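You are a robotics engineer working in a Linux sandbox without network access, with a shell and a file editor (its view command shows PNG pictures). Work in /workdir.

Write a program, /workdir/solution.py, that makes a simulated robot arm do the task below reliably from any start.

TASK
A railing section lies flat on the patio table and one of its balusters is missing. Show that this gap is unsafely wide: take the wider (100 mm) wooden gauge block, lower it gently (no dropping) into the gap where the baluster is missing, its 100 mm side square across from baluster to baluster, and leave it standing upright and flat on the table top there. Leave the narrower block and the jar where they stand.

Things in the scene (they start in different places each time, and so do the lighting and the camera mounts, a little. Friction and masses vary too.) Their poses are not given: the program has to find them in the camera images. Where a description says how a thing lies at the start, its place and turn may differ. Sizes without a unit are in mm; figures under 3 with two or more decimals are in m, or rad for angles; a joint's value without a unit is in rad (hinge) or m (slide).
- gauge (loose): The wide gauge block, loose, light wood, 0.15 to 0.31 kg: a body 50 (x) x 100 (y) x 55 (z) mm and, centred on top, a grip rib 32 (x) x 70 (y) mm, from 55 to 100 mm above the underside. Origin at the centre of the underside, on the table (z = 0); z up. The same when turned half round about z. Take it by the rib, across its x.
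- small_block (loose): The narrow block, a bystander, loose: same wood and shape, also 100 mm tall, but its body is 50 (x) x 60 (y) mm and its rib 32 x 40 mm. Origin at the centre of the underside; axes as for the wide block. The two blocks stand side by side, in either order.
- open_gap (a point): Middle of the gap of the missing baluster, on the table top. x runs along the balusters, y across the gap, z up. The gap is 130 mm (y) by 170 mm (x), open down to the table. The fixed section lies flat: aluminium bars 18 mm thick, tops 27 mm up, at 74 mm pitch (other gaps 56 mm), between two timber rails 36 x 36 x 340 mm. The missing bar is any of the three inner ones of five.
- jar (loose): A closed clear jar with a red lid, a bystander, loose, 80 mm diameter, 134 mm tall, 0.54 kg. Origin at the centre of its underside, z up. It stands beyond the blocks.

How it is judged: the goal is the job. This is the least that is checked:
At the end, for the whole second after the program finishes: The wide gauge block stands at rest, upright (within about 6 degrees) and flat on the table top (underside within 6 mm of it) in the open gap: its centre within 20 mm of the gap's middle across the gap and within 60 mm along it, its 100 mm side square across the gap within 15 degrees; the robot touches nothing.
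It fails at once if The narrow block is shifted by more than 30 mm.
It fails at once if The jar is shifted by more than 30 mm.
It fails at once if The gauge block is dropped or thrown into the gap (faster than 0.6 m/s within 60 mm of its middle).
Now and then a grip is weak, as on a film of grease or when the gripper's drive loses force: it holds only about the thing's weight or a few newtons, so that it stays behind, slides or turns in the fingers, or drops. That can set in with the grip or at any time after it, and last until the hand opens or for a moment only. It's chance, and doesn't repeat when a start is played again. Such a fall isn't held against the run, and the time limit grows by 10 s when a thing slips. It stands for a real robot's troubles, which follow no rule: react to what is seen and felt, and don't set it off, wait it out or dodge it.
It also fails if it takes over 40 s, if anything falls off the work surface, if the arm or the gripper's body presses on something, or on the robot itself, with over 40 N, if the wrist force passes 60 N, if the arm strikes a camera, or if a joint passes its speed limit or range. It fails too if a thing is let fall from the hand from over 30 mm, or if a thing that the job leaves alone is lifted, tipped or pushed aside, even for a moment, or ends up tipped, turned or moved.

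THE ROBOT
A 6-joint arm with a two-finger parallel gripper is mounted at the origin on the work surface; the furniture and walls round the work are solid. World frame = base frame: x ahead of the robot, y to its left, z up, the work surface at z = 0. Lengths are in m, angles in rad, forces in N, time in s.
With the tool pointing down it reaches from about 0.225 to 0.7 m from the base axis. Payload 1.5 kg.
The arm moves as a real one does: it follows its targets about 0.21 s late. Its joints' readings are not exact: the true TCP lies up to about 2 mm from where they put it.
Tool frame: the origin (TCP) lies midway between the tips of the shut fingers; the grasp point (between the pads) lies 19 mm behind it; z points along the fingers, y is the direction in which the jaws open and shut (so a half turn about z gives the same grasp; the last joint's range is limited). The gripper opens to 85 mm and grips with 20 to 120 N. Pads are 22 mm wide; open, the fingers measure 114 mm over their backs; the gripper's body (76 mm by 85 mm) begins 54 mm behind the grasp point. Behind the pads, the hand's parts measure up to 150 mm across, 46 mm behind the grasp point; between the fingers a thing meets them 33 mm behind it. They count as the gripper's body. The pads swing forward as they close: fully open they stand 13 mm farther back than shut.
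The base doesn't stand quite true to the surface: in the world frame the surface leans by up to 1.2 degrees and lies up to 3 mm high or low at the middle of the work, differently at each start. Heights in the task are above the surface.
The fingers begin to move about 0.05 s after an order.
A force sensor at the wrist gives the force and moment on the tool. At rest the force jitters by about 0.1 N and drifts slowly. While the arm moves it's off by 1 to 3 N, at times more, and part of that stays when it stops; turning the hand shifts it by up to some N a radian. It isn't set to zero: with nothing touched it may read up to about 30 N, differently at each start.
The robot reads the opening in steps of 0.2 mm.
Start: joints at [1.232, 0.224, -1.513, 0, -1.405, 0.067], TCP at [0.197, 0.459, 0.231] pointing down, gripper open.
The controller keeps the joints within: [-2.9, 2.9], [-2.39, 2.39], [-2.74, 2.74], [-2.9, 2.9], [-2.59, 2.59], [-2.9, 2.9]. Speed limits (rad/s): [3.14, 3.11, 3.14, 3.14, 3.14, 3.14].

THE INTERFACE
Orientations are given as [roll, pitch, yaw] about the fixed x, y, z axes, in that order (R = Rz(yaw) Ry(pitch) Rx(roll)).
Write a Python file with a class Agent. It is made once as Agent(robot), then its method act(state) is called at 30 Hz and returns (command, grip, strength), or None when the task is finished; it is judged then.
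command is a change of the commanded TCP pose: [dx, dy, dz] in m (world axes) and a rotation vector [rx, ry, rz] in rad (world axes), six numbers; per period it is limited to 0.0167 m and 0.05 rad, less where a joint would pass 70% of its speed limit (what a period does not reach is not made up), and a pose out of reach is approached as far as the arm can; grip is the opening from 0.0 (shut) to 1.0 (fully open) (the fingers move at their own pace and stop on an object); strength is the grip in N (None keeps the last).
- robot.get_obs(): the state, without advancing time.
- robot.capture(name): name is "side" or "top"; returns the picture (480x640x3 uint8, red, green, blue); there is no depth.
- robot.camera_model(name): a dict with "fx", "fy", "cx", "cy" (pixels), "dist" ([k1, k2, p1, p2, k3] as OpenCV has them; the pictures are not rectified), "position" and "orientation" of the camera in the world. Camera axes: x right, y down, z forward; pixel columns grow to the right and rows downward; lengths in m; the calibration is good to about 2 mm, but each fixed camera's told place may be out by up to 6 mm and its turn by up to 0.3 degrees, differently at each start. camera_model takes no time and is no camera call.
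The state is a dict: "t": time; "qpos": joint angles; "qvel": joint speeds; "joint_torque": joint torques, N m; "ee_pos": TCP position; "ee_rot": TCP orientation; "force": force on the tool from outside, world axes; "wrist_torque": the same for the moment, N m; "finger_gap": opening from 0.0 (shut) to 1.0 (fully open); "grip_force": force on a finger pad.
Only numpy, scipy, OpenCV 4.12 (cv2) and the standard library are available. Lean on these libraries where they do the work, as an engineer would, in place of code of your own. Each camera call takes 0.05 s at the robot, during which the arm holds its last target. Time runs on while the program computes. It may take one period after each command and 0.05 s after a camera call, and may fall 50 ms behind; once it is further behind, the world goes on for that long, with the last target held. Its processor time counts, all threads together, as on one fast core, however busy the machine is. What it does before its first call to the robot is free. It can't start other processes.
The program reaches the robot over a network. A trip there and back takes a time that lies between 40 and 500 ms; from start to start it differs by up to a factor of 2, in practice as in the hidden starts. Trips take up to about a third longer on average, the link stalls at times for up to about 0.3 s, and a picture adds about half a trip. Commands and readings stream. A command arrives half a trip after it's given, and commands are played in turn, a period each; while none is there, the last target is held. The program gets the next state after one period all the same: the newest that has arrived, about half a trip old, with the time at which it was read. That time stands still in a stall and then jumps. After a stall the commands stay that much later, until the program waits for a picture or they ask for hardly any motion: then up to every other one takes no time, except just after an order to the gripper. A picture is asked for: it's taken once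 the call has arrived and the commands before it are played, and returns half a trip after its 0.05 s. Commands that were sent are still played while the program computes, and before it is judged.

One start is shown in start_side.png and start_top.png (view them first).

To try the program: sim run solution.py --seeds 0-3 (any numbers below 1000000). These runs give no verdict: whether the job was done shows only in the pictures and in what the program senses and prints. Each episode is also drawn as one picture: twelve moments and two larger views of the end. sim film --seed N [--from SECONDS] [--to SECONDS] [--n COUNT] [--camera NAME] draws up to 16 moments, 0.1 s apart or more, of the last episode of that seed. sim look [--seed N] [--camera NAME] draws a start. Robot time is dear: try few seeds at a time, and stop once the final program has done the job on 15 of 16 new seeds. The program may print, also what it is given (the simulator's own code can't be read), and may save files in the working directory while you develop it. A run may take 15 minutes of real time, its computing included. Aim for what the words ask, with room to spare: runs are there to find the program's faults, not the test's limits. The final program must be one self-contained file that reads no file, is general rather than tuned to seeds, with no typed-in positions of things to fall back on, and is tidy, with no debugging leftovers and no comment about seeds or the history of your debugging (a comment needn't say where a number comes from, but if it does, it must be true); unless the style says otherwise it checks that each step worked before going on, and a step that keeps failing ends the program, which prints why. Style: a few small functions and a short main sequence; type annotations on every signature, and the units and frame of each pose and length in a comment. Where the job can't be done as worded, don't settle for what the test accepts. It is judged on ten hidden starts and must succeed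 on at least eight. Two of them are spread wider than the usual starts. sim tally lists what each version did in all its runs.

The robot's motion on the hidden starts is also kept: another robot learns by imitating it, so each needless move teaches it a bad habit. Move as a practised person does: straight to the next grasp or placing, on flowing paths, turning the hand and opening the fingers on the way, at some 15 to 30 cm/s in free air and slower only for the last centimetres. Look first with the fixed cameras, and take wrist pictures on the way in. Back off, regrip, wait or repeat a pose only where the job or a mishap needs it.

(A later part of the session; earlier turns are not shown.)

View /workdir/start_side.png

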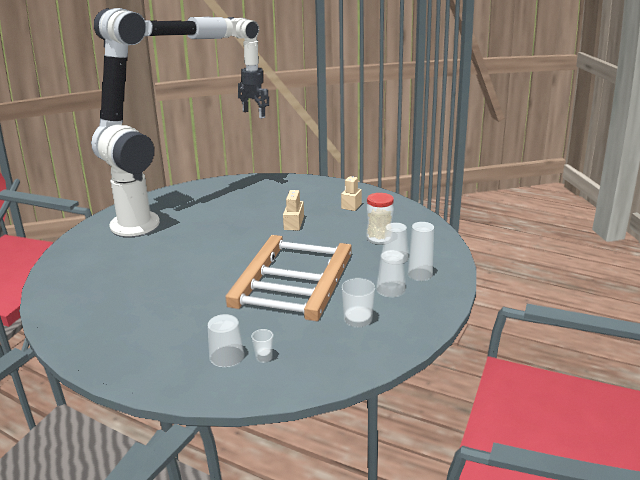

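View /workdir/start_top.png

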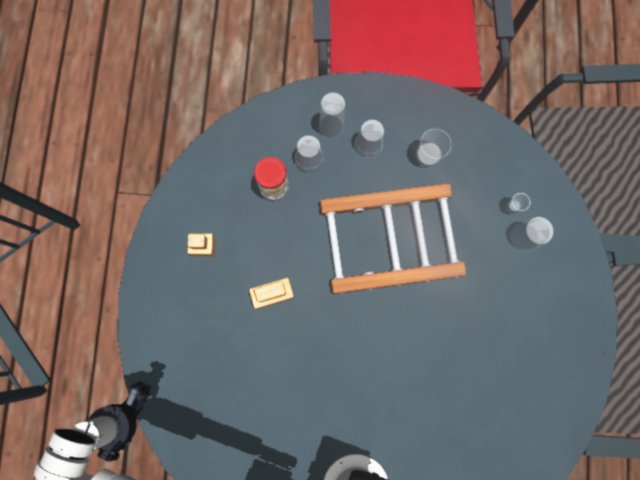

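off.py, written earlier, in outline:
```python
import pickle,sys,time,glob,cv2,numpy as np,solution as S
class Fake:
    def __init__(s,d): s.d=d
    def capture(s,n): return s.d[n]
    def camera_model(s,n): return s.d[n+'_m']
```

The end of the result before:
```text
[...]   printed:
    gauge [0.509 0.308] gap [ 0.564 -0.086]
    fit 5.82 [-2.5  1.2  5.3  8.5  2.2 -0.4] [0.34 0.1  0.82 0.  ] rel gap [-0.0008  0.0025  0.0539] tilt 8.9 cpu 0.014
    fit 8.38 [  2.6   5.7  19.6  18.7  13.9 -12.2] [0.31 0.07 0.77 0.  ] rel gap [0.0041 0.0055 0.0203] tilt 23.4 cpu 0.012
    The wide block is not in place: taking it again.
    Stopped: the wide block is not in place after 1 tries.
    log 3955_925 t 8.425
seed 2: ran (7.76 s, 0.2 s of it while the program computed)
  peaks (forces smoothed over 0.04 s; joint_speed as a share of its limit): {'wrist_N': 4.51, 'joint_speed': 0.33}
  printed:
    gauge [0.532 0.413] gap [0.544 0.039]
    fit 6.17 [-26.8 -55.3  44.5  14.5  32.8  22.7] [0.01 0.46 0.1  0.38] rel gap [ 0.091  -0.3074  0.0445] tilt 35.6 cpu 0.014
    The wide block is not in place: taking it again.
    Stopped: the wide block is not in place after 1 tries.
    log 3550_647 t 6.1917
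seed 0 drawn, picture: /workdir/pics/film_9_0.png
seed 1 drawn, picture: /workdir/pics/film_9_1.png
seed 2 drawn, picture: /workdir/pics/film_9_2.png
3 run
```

```bash
cd /workdir; cat > lg.py <<'E'
import pickle,sys,numpy as np
L=pickle.load(open(f'data/r{sys.argv[1]}.pkl','rb'));a,b,k=float(sys.argv[2]),float(sys.argv[3]),int(sys.argv[4])
f0=L['st'][0][0]['force']
np.set_printoptions(suppress=True,linewidth=200)
for st,T,c in L['st'][::k]:
    if a<=st['t']<=b: print('%.2f'%st['t'],(T[:3,3]*1e3).round(1),(st['ee_pos']*1e3).round(1),(st['force']-f0).round(1),'w %.1f g %.1f'%(st['finger_gap']*85,st['grip_force']),None if c is None else round(c[1],2))
E
python3 lg.py 3742_869 0 9 3; echo; python3 lg.py 3955_925 2 9 2; echo;python3 lg.py 3550_647 2 9 3
```

View /workdir/pics/film_9_1.png

```text
0.00 [197.3 459.2 230.7] [197.3 459.2 230.7] [0. 0. 0.] w 85.1 g 0.0 0.8
0.54 [200.1 457.3 230.1] [197.3 459.1 230.7] [-0.   0.1 -0. ] w 85.1 g 0.0 0.8
0.64 [210.4 450.7 227.7] [197.3 459.1 230.7] [-0.1  0.1  0.1] w 74.0 g 0.0 0.8
0.72 [228.3 439.  223.6] [197.4 459.1 230.7] [-0.7  0.2  0. ] w 68.1 g 0.0 0.8
0.84 [251.1 424.3 218.4] [202.9 456.  230.8] [-0.4 -0.2  0.3] w 67.9 g 0.0 0.8
0.94 [274.2 409.3 213.1] [212.2 450.1 228.5] [-1.2 -0.5 -0.6] w 67.9 g 0.0 0.8
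1.04 [297.3 394.4 207.8] [227.3 440.4 224.8] [-0.3  1.1  0.6] w 67.9 g 0.0 0.8
1.14 [320.4 379.4 202.5] [246.9 428.  220.4] [-0.   1.   0.1] w 67.9 g 0.0 0.8
1.24 [343.4 364.5 197.2] [268.6 414.2 216.2] [-1.   1.  -0.4] w 67.9 g 0.0 0.8
1.34 [366.5 349.5 191.9] [291.3 399.9 213.4] [-0.7  0.7 -1.5] w 67.9 g 0.0 0.8
1.44 [389.6 334.6 186.6] [314.2 385.4 209.4] [ 0.2 -1.1  0.1] w 67.9 g 0.0 0.8
1.54 [412.7 319.7 181.3] [336.3 369.4 202.7] [-0.4  1.3  0. ] w 67.9 g 0.0 0.8
1.64 [435.8 304.7 176. ] [357.8 352.9 195.1] [ 0.6 -0.   1.6] w 67.9 g 0.0 0.8
1.74 [458.8 289.8 170.7] [380.7 338.1 189.9] [0.5 0.5 0.1] w 67.9 g 0.0 0.8
1.84 [481.9 274.8 165.4] [403.8 323.4 185. ] [ 0.4  0.  -0.3] w 67.9 g 0.0 0.8
1.94 [505.  259.9 160.1] [426.7 308.6 179.8] [ 1.6 -0.1 -0.5] w 67.9 g 0.0 0.8
2.04 [528.1 244.9 154.9] [449.7 293.8 174.7] [ 1.3  0.3 -0.4] w 67.9 g 0.0 0.8
2.14 [550.9 230.1 149.5] [472.7 279.1 169.6] [-0.8  1.   0.2] w 67.9 g 0.0 0.8
2.24 [569.5 218.1 142.7] [496.1 264.4 164.5] [ 0.5 -0.9  0.3] w 67.9 g 0.0 0.8
2.34 [580.5 210.9 133.4] [520.1 250.2 159.4] [ 0.8  0.8 -0.1] w 67.9 g 0.0 0.8
2.43 [584.  208.7 121.5] [541.6 237.6 154.4] [ 1.3  0.1 -1. ] w 67.9 g 0.0 0.8
2.54 [584.1 208.6 108.6] [561.5 224.2 146.8] [-0.7 -0.7  0.4] w 67.9 g 0.0 0.8
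2.64 [584.1 208.6  95.6] [571.9 215.  137.5] [ 0.5 -0.9 -0.1] w 67.9 g 0.0 0.8
2.73 [584.1 208.6  82.9] [578.1 211.3 126.8] [ 1.2  0.1 -1.1] w 67.9 g 0.0 0.8
2.83 [584.1 208.6  73.4] [582.7 210.5 115.5] [ 0.5  0.1 -0.1] w 67.9 g 0.0 0.8
2.94 [584.1 208.6  68.2] [585.7 210.9 103. ] [1.5 0.5 0.1] w 67.9 g 0.0 0.8
3.04 [584.1 208.6  67. ] [584.9 210.2  89.4] [ 0.2 -0.2  0.4] w 67.9 g 0.0 0.8
3.14 [584.1 208.6  67. ] [584.2 209.6  78.7] [ 0.3 -0.5 -0.4] w 67.9 g 0.0 0.8
3.24 [584.1 208.6  67. ] [584.1 209.3  72.4] [ 0.4 -0.5 -0.1] w 67.9 g 0.0 0.8
3.34 [584.1 208.6  67. ] [584.2 209.3  69.7] [ 0.3 -0.5 -0.3] w 67.9 g 0.0 0.0
3.44 [584.1 208.6  67. ] [584.4 209.2  68.7] [ 0.2 -0.2 -0.1] w 62.2 g 0.0 0.0
3.54 [584.1 208.6  67. ] [584.4 209.2  68.3] [ 0.1 -0.2 -0.2] w 47.5 g 0.0 0.0
3.64 [584.1 208.6  67. ] [584.4 209.   68. ] [ 0.2 -2.2  0.8] w 32.4 g 0.5 0.0
3.74 [584.1 208.6  67.6] [584.5 209.   68.1] [-0.6 -0.3  5.6] w 31.5 g 35.6 0.0
3.84 [584.1 208.6  72. ] [584.5 209.   68. ] [0.4 0.  1.5] w 31.5 g 35.2 0.0
3.94 [584.1 208.6  80.6] [584.4 209.   68. ] [ 0.3  0.4 -0.3] w 31.7 g 10.5 0.0
4.04 [584.1 208.6  93. ] [584.4 209.   68. ] [ 0.5  0.4 -0.1] w 31.7 g 9.7 0.0
4.14 [584.1 208.6 106. ] [582.3 208.   68.5] [ 0.6 -0.9 -1.8] w 31.7 g 9.5 0.0
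4.23 [584.  207.3 118.4] [580.7 207.4  75.3] [ 0.1 -1.1 -1.2] w 31.7 g 7.5 0.0
4.34 [583.2 198.1 127. ] [582.7 208.2  90.9] [-0.2 -1.1 -1.3] w 31.7 g 6.1 0.0
4.44 [581.7 179.7 131.4] [583.9 208.3 105.2] [ 0.4 -0.5  0.1] w 30.2 g 0.0 0.0
4.54 [584.1 207.7 109.4] [584.1 204.7 116.9] [ 0.8  1.2 -0.4] w 14.4 g 0.0 0.0
4.64 [584.1 207.7 109.4] [586.3 196.9 127.2] [ 1.1 -1.3  1.1] w 0.4 g 0.0 0.8
4.74 [584.1 207.7 109.4] [586.3 195.7 127.4] [ 0.2 -1.6  1.2] w 5.9 g 0.0 0.8
4.84 [584.1 207.7 109.4] [586.1 200.1 120.5] [ 0.4 -0.3 -0. ] w 20.6 g 0.0 0.8
4.94 [584.1 207.7 109.4] [585.2 203.9 114.6] [0.7 0.1 0.1] w 35.5 g 0.0 0.8
5.04 [584.1 207.7 109.7] [584.8 206.  112.2] [ 0.1 -0.6 -0.3] w 50.5 g 0.0 0.8
5.13 [584.1 207.7 114. ] [584.7 207.  111.4] [-0.1 -0.5 -0.3] w 63.9 g 0.0 0.8
5.24 [584.1 207.7 124.8] [584.2 207.4 110.7] [ 0.1 -0.6  0. ] w 67.9 g 0.0 0.8
5.34 [584.1 207.7 141.9] [584.2 207.6 110.7] [ 0.3 -0.5  0.2] w 67.9 g 0.0 0.8
5.43 [584.  207.7 161.3] [582.3 207.  111.1] [ 0.  -0.5 -1.4] w 67.9 g 0.0 0.8
5.54 [584.  207.7 177. ] [581.6 206.7 121.9] [ 0.2 -0.2 -0.4] w 67.9 g 0.0 0.8
5.64 [584.  207.7 186.4] [583.5 207.6 140.6] [-0.5 -0.3  0. ] w 67.9 g 0.0 0.8
5.74 [584.  207.7 189.4] [584.2 207.9 158.2] [ 0.8 -0.8  1.2] w 67.9 g 0.0 0.8
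5.83 [584.  207.7 189.4] [584.3 207.9 171.1] [ 0.7 -0.8 -0.1] w 67.9 g 0.0 None

2.02 [508.6 308.5 121.5] [470.4 326.6 154.4] [ 0.2  0.2 -0.3] w 67.9 g 0.0 0.8
2.08 [508.7 308.5 112.8] [482.8 320.5 148.7] [1.8 1.1 0.1] w 67.9 g 0.0 0.8
2.15 [508.7 308.5 104.2] [492.2 315.8 142.2] [ 1.   1.3 -0.3] w 67.9 g 0.0 0.8
2.22 [508.7 308.5  95.5] [498.6 312.5 134.9] [ 1.5  0.  -0.6] w 67.9 g 0.0 0.8
2.28 [508.7 308.5  86.9] [502.8 310.7 127.1] [1.1 0.3 0.7] w 67.9 g 0.0 0.8
2.35 [508.7 308.5  79.2] [506.6 310.8 119.9] [0.4 0.5 0.3] w 67.9 g 0.0 0.8
2.42 [508.7 308.5  73.4] [509.4 311.3 112.4] [ 0.7 -0.1  1. ] w 67.9 g 0.0 0.8
2.48 [508.7 308.5  69.4] [509.9 310.9 103.1] [ 0.9  0.6 -0.4] w 67.9 g 0.0 0.8
2.55 [508.7 308.5  67.4] [509.4 310.   93.6] [ 0.1  0.6 -0.8] w 67.9 g 0.0 0.8
2.62 [508.7 308.5  67. ] [509.  309.4  85.3] [0.8 0.6 0.7] w 67.9 g 0.0 0.8
2.68 [508.7 308.5  67. ] [508.9 309.   78.7] [ 0.3 -0.2  0.1] w 67.9 g 0.0 0.8
2.75 [508.7 308.5  67. ] [508.9 308.8  74.1] [0.2 0.1 0.2] w 67.9 g 0.0 0.8
2.82 [508.7 308.5  67. ] [508.9 308.7  71.3] [-0.2  0.2  0.2] w 67.9 g 0.0 0.0
2.88 [508.7 308.5  67. ] [509.  308.7  69.9] [ 0.2  0.6 -0.2] w 67.9 g 0.0 0.0
2.95 [508.7 308.5  67. ] [509.  308.9  69. ] [-0.2  0.4 -0.2] w 65.6 g 0.0 0.0
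3.02 [508.7 308.5  67. ] [509.  308.9  68.6] [ 0.1  0.4 -0.1] w 56.2 g 0.0 0.0
3.08 [508.7 308.5  67. ] [509.  308.9  68.3] [-0.   0.3  0.1] w 47.5 g 0.0 0.0
3.15 [508.7 308.5  67. ] [509.1 308.9  68.1] [0.7 1.  1.1] w 36.3 g 0.4 0.0
3.22 [508.7 308.5  67. ] [509.4 309.1  68.3] [0.5 1.3 8.7] w 31.5 g 35.9 0.0
3.28 [508.7 308.5  67.6] [509.5 309.1  68.3] [ 0.8  1.3 10.9] w 31.5 g 36.3 0.0
3.34 [508.7 308.5  70. ] [509.5 309.1  68.3] [ 0.8  1.4 10.7] w 31.5 g 36.3 0.0
3.41 [508.7 308.5  74.4] [509.5 309.1  68.3] [ 0.8  1.2 10.9] w 31.5 g 36.3 0.0
3.48 [508.7 308.5  80.6] [509.5 309.1  68.3] [ 0.9  1.2 10.8] w 31.5 g 36.3 0.0
3.55 [508.7 308.5  88.7] [509.5 309.1  68.3] [ 0.9  1.4 10.9] w 31.5 g 36.3 0.0
3.62 [508.7 308.5  97.3] [509.4 309.1  68.3] [2.5 2.6 8. ] w 31.5 g 35.9 0.0
3.68 [508.7 308.5 106. ] [507.4 307.8  68.9] [ 0.3  0.5 -3.3] w 31.5 g 34.8 0.0
3.74 [508.7 308.1 114.5] [505.5 306.4  71.8] [ 0.3  0.2 -3.6] w 31.5 g 34.8 0.0
3.82 [509.2 305.1 121.7] [505.9 306.7  80.8] [ 0.8  0.3 -3.4] w 31.5 g 34.8 0.0
3.88 [510.2 297.9 127. ] [507.4 307.8  91.1] [ 0.1  0.2 -2.6] w 31.5 g 34.8 0.0
3.95 [511.8 286.6 130.4] [508.4 308.3 101.3] [-1.   0.4 -3.9] w 31.5 g 34.8 0.0
4.01 [514.  271.2 131.8] [509.  307.5 109.1] [-0.4  1.5 -2.9] w 31.5 g 34.8 0.0
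4.08 [516.5 253.  132. ] [509.8 303.9 117.4] [-0.2  1.1 -2.3] w 31.5 g 34.8 0.0
4.15 [519.1 234.6 132. ] [511.9 298.2 124.4] [ 0.2  1.  -1.8] w 31.5 g 34.8 0.0
4.22 [521.7 216.1 132. ] [515.2 289.1 130.2] [ 0.7  1.1 -1.3] w 31.5 g 34.8 0.0
4.28 [524.3 197.6 132. ] [516.8 275.1 132.4] [ 0.4  1.4 -2.4] w 31.5 g 34.8 0.0
4.35 [526.9 179.1 132. ] [518.1 258.6 133.3] [ 0.8  0.4 -1.4] w 31.5 g 34.8 0.0
4.42 [529.5 160.6 132. ] [519.4 240.9 134. ] [ 0.6  0.  -1.6] w 31.5 g 34.8 0.0
4.48 [532.1 142.1 132. ] [521.5 223.  134.5] [ 0.   0.9 -1.7] w 31.5 g 34.8 0.0
4.55 [534.8 123.7 132. ] [524.2 205.  134.8] [ 2.   0.6 -1.2] w 31.5 g 34.8 0.0
4.61 [537.4 105.2 132. ] [526.5 189.  134.9] [ 1.2  0.1 -1.5] w 31.5 g 34.8 0.0
4.68 [540.   86.7 132. ] [529.4 168.4 135. ] [ 0.9 -0.6 -2.8] w 31.5 g 34.8 0.0
4.75 [542.6  68.2 132. ] [532.  150.  135.1] [ 0.8  0.6 -1.6] w 31.5 g 34.8 0.0
4.81 [545.2  49.7 132. ] [534.2 133.9 135.1] [ 0.1  0.5 -1.8] w 31.5 g 34.8 0.0
4.88 [547.8  31.2 132. ] [537.1 113.2 135.2] [ 0.3 -0.1 -2.2] w 31.5 g 34.8 0.0
4.95 [550.4  12.7 132. ] [539.7  94.7 135.2] [-0.8 -0.7 -2.7] w 31.5 g 34.8 0.0
5.02 [553.   -5.7 132. ] [542.3  76.3 135.2] [-0.2 -0.5 -1.2] w 31.5 g 34.8 0.0
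5.08 [555.6 -24.2 132. ] [544.6  57.8 135.2] [-0.6  1.2 -2.3] w 31.5 g 34.8 0.0
5.15 [558.2 -42.6 132. ] [546.2  39.2 135.2] [ 0.5 -0.2 -1.7] w 31.5 g 34.8 0.0
5.22 [560.5 -59.1 131.5] [547.9  20.7 135.5] [-0.2  1.1 -2.8] w 31.5 g 34.8 0.0
5.28 [562.3 -71.7 130.1] [551.    2.4 136.1] [-0.6 -0.4 -3. ] w 31.5 g 34.8 0.0
5.35 [563.5 -80.1 127.8] [554.6 -15.8 136.4] [-0.2 -1.3 -2. ] w 31.5 g 34.8 0.0
5.42 [564.1 -84.5 124.5] [557.3 -33.4 136.3] [ 0.2 -0.5 -3.4] w 31.5 g 34.8 0.0
5.48 [564.2 -85.5 120.6] [559.4 -49.3 135.6] [ 0.2  0.  -2. ] w 31.5 g 34.8 0.0
5.55 [564.2 -85.5 117.3] [561.  -62.4 134.3] [ 1.3 -0.8 -1.5] w 31.5 g 34.8 0.0
5.62 [564.2 -85.5 114.9] [561.7 -72.  131.9] [-0.   0.1 -2.1] w 31.5 g 34.8 0.0
5.68 [564.2 -85.5 113.5] [561.3 -77.9 128.3] [-0.1 -0.1 -2.5] w 31.5 g 34.8 0.0
5.75 [564.2 -85.5 113. ] [561.7 -81.1 124.1] [ 0.1  1.  -2.8] w 31.5 g 34.8 0.0
5.82 [564.2 -85.5 113. ] [562.8 -82.7 120.8] [-0.1  0.1 -3. ] w 31.5 g 34.8 0.0
6.12 [564.2 -85.5 112.9] [565.5 -84.6 115.5] [ 0.1  0.5 -2.3] w 31.5 g 34.8 0.0
6.19 [564.2 -85.5 112.2] [565.6 -84.8 115.3] [-0.   0.5 -2.4] w 31.5 g 34.8 0.0
6.26 [564.2 -85.5 110.5] [565.7 -84.9 115.1] [-0.2  0.6 -2.3] w 31.5 g 34.8 0.0
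6.33 [564.2 -85.5 107.7] [565.8 -85.  115. ] [-0.2  0.4 -2.4] w 31.5 g 34.8 0.0
6.39 [564.2 -85.5 103.6] [565.8 -85.  114.4] [-0.3  0.6 -2. ] w 31.5 g 34.8 0.0
6.45 [564.2 -85.5  98.6] [565.4 -85.1 113.2] [ 0.2  0.3 -2.3] w 31.5 g 34.8 0.0
6.53 [564.2 -85.5  93.1] [565.1 -85.1 110.8] [ 0.5 -0.  -2. ] w 31.5 g 34.8 0.0
6.59 [564.2 -85.5  87.5] [564.9 -85.1 107.7] [ 0.1  0.3 -2.2] w 31.5 g 34.8 0.0
6.66 [564.2 -85.5  82.2] [564.8 -85.1 103.8] [-0.1 -0.  -2.1] w 31.5 g 34.8 0.0
6.72 [564.2 -85.5  77.8] [564.7 -85.1  99.7] [-0.6 -0.7 -1.7] w 31.5 g 34.8 0.0
6.79 [564.2 -85.5  74.4] [564.5 -85.1  93.9] [-0.1  0.3 -2.9] w 31.5 g 34.8 0.0
6.86 [564.2 -85.5  72. ] [564.4 -85.1  88.6] [ 0.4  1.2 -2.6] w 31.5 g 34.8 0.0
6.92 [564.2 -85.5  70.4] [564.3 -85.1  84.3] [-0.6  0.7 -2.8] w 31.5 g 34.8 0.0
6.99 [564.2 -85.5  69.1] [564.2 -85.1  79.7] [ 0.3  0.3 -2.5] w 31.5 g 34.8 0.0
7.06 [564.2 -85.5  67.8] [564.2 -85.1  76.3] [ 0.3  0.1 -2.8] w 31.5 g 34.8 0.0
7.12 [564.2 -85.5  66.4] [564.2 -85.1  74.1] [-0.5  0.9 -2. ] w 31.5 g 34.8 0.0
7.19 [564.2 -85.5  65.1] [564.3 -85.1  71.9] [-0.4  0.5 -2.4] w 31.5 g 34.8 0.0
7.25 [564.2 -85.5  63.8] [564.4 -85.1  70.5] [-0.1  0.1 -2.4] w 31.5 g 34.8 0.0
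7.33 [564.2 -85.5  62.5] [564.5 -85.1  68.9] [-0.1 -0.1 -2. ] w 31.5 g 34.8 0.0
7.39 [564.6 -85.1  67.7] [564.6 -85.1  67.7] [-0.9  1.6 10. ] w 31.5 g 36.3 0.0
7.45 [564.6 -85.1  67.7] [564.7 -85.1  67.7] [-1.9  2.2 17. ] w 31.5 g 37.3 0.8
7.53 [564.6 -85.1  67.7] [565.  -85.3  67.6] [0.5 0.1 5.1] w 32.0 g 9.3 0.8
7.59 [564.6 -85.1  67.7] [565.2 -85.4  66.9] [-0.6  0.2 -0.6] w 40.9 g 0.0 0.8
7.66 [564.6 -85.1  68.7] [565.2 -85.4  66.9] [-0.2  0.   0.6] w 50.8 g 0.0 0.8
7.72 [564.6 -85.1  72.3] [565.2 -85.4  66.9] [0.4 0.2 0.1] w 60.6 g 0.0 0.8
7.78 [564.6 -85.1  78.8] [565.2 -85.4  66.9] [0.2 0.1 0.2] w 67.6 g 0.0 0.8
7.85 [564.6 -85.1  88.2] [565.  -85.3  66.9] [0.2 0.6 0.2] w 67.9 g 0.0 0.8
7.92 [564.6 -85.1 100.2] [562.9 -85.1  66.9] [ 0.  -0.2 -0.1] w 67.9 g 0.0 0.8
7.99 [564.6 -85.2 113.2] [560.9 -85.   69. ] [-0.2  0.5 -0.1] w 67.9 g 0.0 0.8
8.06 [564.6 -85.2 125.5] [561. -85.  76.] [-0.9  1.9 -0.8] w 67.9 g 0.0 0.8
8.12 [564.6 -85.2 135.3] [562.4 -85.1  86.8] [ 1.   0.3 -0.5] w 67.9 g 0.0 0.8
8.19 [564.6 -85.2 142.3] [563.7 -85.2  99.1] [ 0.2  1.4 -0.8] w 67.9 g 0.0 0.8
8.26 [564.6 -85.2 146.3] [564.3 -85.2 110.9] [-0.3 -0.   0.1] w 67.9 g 0.0 0.8
8.32 [564.6 -85.2 147.7] [564.6 -85.3 121.6] [-0.4  0.8  0.2] w 67.9 g 0.0 0.8
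8.38 [564.6 -85.2 147.7] [564.7 -85.3 129.7] [-0.1  0.2  1.3] w 67.9 g 0.0 0.8

2.02 [529.6 412.9 130.3] [475.8 422.9 158.4] [-0.6  1.  -0.2] w 67.9 g 0.0 0.8
2.13 [531.7 412.6 117.8] [501.1 419.2 149.4] [ 0.5  0.4 -0.2] w 67.9 g 0.0 0.8
2.23 [531.7 412.6 104.8] [516.4 416.4 140.3] [ 0.6  0.8 -0.4] w 67.9 g 0.0 0.8
2.33 [531.7 412.6  91.8] [524.7 412.9 127.8] [ 0.5 -0.1 -0.1] w 67.9 g 0.0 0.8
2.42 [531.7 412.6  79.7] [529.1 413.2 117.5] [-0.3  0.5  0.3] w 67.9 g 0.0 0.8
2.52 [531.7 412.6  71.4] [532.5 414.9 107.6] [ 0.1 -0.2  0.8] w 67.9 g 0.0 0.8
2.63 [531.7 412.6  67.5] [532.3 414.3  93.2] [ 0.  -1.   0.1] w 67.9 g 0.0 0.8
2.73 [531.7 412.6  67. ] [531.8 413.6  82.2] [ 0.7  0.4 -0.9] w 67.9 g 0.0 0.8
2.83 [531.7 412.6  67. ] [531.7 413.2  74.3] [-0.8 -0.4 -0.9] w 67.9 g 0.0 0.8
2.93 [531.7 412.6  67. ] [531.8 413.1  70.3] [-0.2  0.2 -0.6] w 67.9 g 0.0 0.0
3.02 [531.7 412.6  67. ] [531.9 413.1  69.1] [ 0.1 -0.4 -0.5] w 65.6 g 0.0 0.0
3.12 [531.7 412.6  67. ] [532.  413.1  68.5] [-0.  -0.3 -0.3] w 51.4 g 0.0 0.0
3.23 [531.7 412.6  67. ] [531.9 413.   68.1] [ 0.  -0.7 -0.1] w 35.0 g 0.0 0.0
3.33 [531.7 412.6  67.6] [532.1 413.   68.1] [-0.1 -0.4  4.9] w 31.5 g 36.0 0.0
3.42 [531.7 412.6  72. ] [532.1 413.   68.1] [ 0.1 -0.7  4.7] w 31.5 g 36.0 0.0
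3.52 [531.7 412.6  80.6] [532. 413.  68.] [ 0.4  0.1 -0. ] w 31.7 g 12.8 0.0
3.63 [531.7 412.6  93. ] [532. 413.  68.] [0.4 0.2 0.1] w 31.9 g 8.2 0.0
3.73 [531.7 412.6 106. ] [529.7 411.   68.6] [-0.4 -0.8 -1.8] w 31.9 g 8.0 0.0
3.83 [531.8 411.3 118.9] [529.2 410.6  77.5] [-0.8 -0.  -2. ] w 31.3 g 41.8 0.0
3.93 [532.  402.8 131.4] [530.9 412.   92.7] [ 0.8  0.4 -1.4] w 31.3 g 41.8 0.0
4.03 [532.6 385.7 143.2] [531.6 412.2 107.4] [ 1.4 -0.2 -2.3] w 31.3 g 41.9 0.0
4.12 [533.4 361.4 154.6] [532.  408.5 119.4] [-1.4 -0.2 -2.8] w 31.3 g 41.9 0.0
4.23 [534.2 335.8 165.9] [535. 399. 136.] [ 0.   1.2 -1.2] w 31.3 g 41.9 0.0
4.33 [535.  310.  176.3] [535.8 382.8 147.2] [ 1.   0.2 -2. ] w 31.3 g 41.9 0.0
4.42 [535.8 283.5 183.4] [536.6 360.4 158.7] [-1.3  0.1 -2.3] w 31.3 g 41.9 0.0
4.53 [536.7 256.2 186.6] [537.8 333.8 170.9] [-1.6  0.2 -1. ] w 31.3 g 41.9 0.0
4.62 [537.6 228.3 187. ] [538.8 310.3 179.6] [-0.2 -1.  -0.6] w 31.3 g 42.0 0.0
4.72 [538.5 200.3 187. ] [539.1 283.3 186.1] [ 0.9 -0.1 -0.7] w 31.3 g 42.0 0.0
4.83 [539.4 172.3 187. ] [538.6 252.8 189.6] [ 0.9  0.8 -1.4] w 31.3 g 42.0 0.0
4.92 [540.2 144.6 186.1] [539.5 227.4 190.7] [-1.1 -0.6 -2.4] w 31.3 g 42.0 0.0
5.03 [540.4 159.3 187. ] [540.4 197.2 191.3] [-1.1  0.  -3.1] w 31.3 g 42.0 0.0
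5.12 [540.2 194.7 190.1] [541.2 172.  191.2] [ 0.4 -3.3 -2.5] w 31.3 g 42.0 0.0
5.23 [540.1 206.5 191.2] [541.1 160.4 191.4] [ 0.7  0.1 -1.2] w 31.3 g 42.0 0.8
5.33 [540.1 206.5 191.2] [541.4 172.5 192.7] [-0.3 -0.4 -0.7] w 35.0 g 0.0 0.8
5.43 [540.1 206.5 192.1] [542.7 189.7 195.2] [-0.5  1.2  0.6] w 49.5 g 0.0 0.8
5.53 [540.1 206.5 198.6] [542.3 198.3 195.5] [-0.8  0.4  0.2] w 64.1 g 0.0 0.8
5.63 [540.1 206.4 211.6] [541.4 202.1 195. ] [-0.2  0.  -0.1] w 67.9 g 0.0 0.8
5.73 [540.1 206.4 230.2] [540.6 204.  197.1] [ 0.4 -0.6 -0.4] w 67.9 g 0.0 0.8
5.83 [540.  206.4 248.9] [540.3 205.  203.1] [ 0.  -0.1 -0.4] w 67.9 g 0.0 0.8
5.92 [540.  206.4 262.6] [540.3 205.6 213.7] [-0.7 -1.1 -0.2] w 67.9 g 0.0 0.8
6.03 [540.  206.4 269.8] [540.6 206.  229.5] [-0.1  0.2  0.5] w 67.9 g 0.0 0.8
6.13 [540.  206.4 271.2] [541.  206.3 246.8] [-0.1 -0.4  0.3] w 67.9 g 0.0 0.8
```

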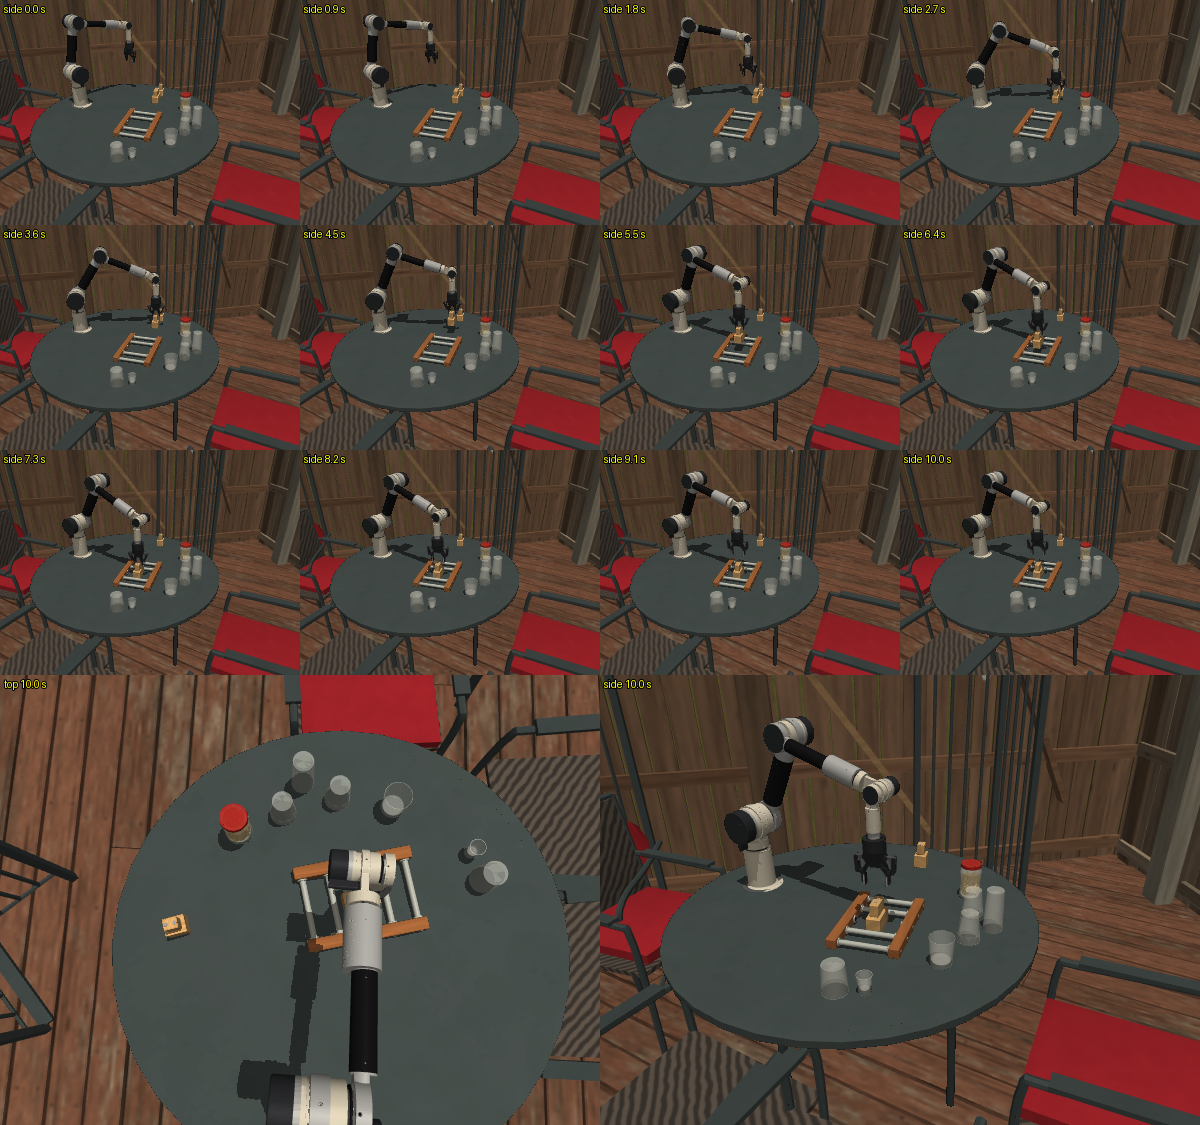

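```bash
cd /workdir; cat > vw.py <<'E'
import pickle,sys,cv2,numpy as np,solution as S
from off import draw
class Rep:
    def __init__(s,L): s.L=L; s.p={}
    def camera_model(s,n): return s.L[n+'_m']
    def capture(s,n): return s.p[n]
def load(k):
    L=pickle.load(open(f'data/r{k}.pkl','rb')); r=Rep(L)
    for n,p,_ in L['pics'][:2]: r.p[n]=p
    cams={n:S.Camera(r,n) for n in('top','side')}
    return L,r,cams,S.survey(cams['top'],cams['side'])
def tile(c,pose):
    pic=c.picture(); v=S.View(c,S.wood_mask(pic)); m=pic.copy(); m[c.clutter]//=2; m[v.wood]=(0,160,0); m[tuple(v.outline[:,::-1].astype(int).T)]=(255,255,0)
    cen=(pose@[0,0,.05,1])[:3]
    return np.vstack([draw(c,i,[(S.GAUGE,pose)],5,cen,(36,32)) for i in(pic,m)])
if __name__=='__main__':
  T=[]
  for k in sys.argv[1:]:
    L,r,cams,sc=load(k)
    for i,(n,p,st) in enumerate(L['pics'][2:],2):
        f=[f for f in L['fits'] if f[0]>i]
        if not f: continue
        f=[g for g in f if g[0]==f[0][0]][-1]
        r.p[n]=p; T.append(tile(cams[n],f[2]))
  while len(T)%5: T.append(T[0]*0)
  cv2.imwrite('s.png',np.vstack([np.hstack(T[i:i+5]) for i in range(0,len(T),5)]))
E
python3 vw.py 3955_925 3742_869 3550_647
```

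View /workdir/s.png

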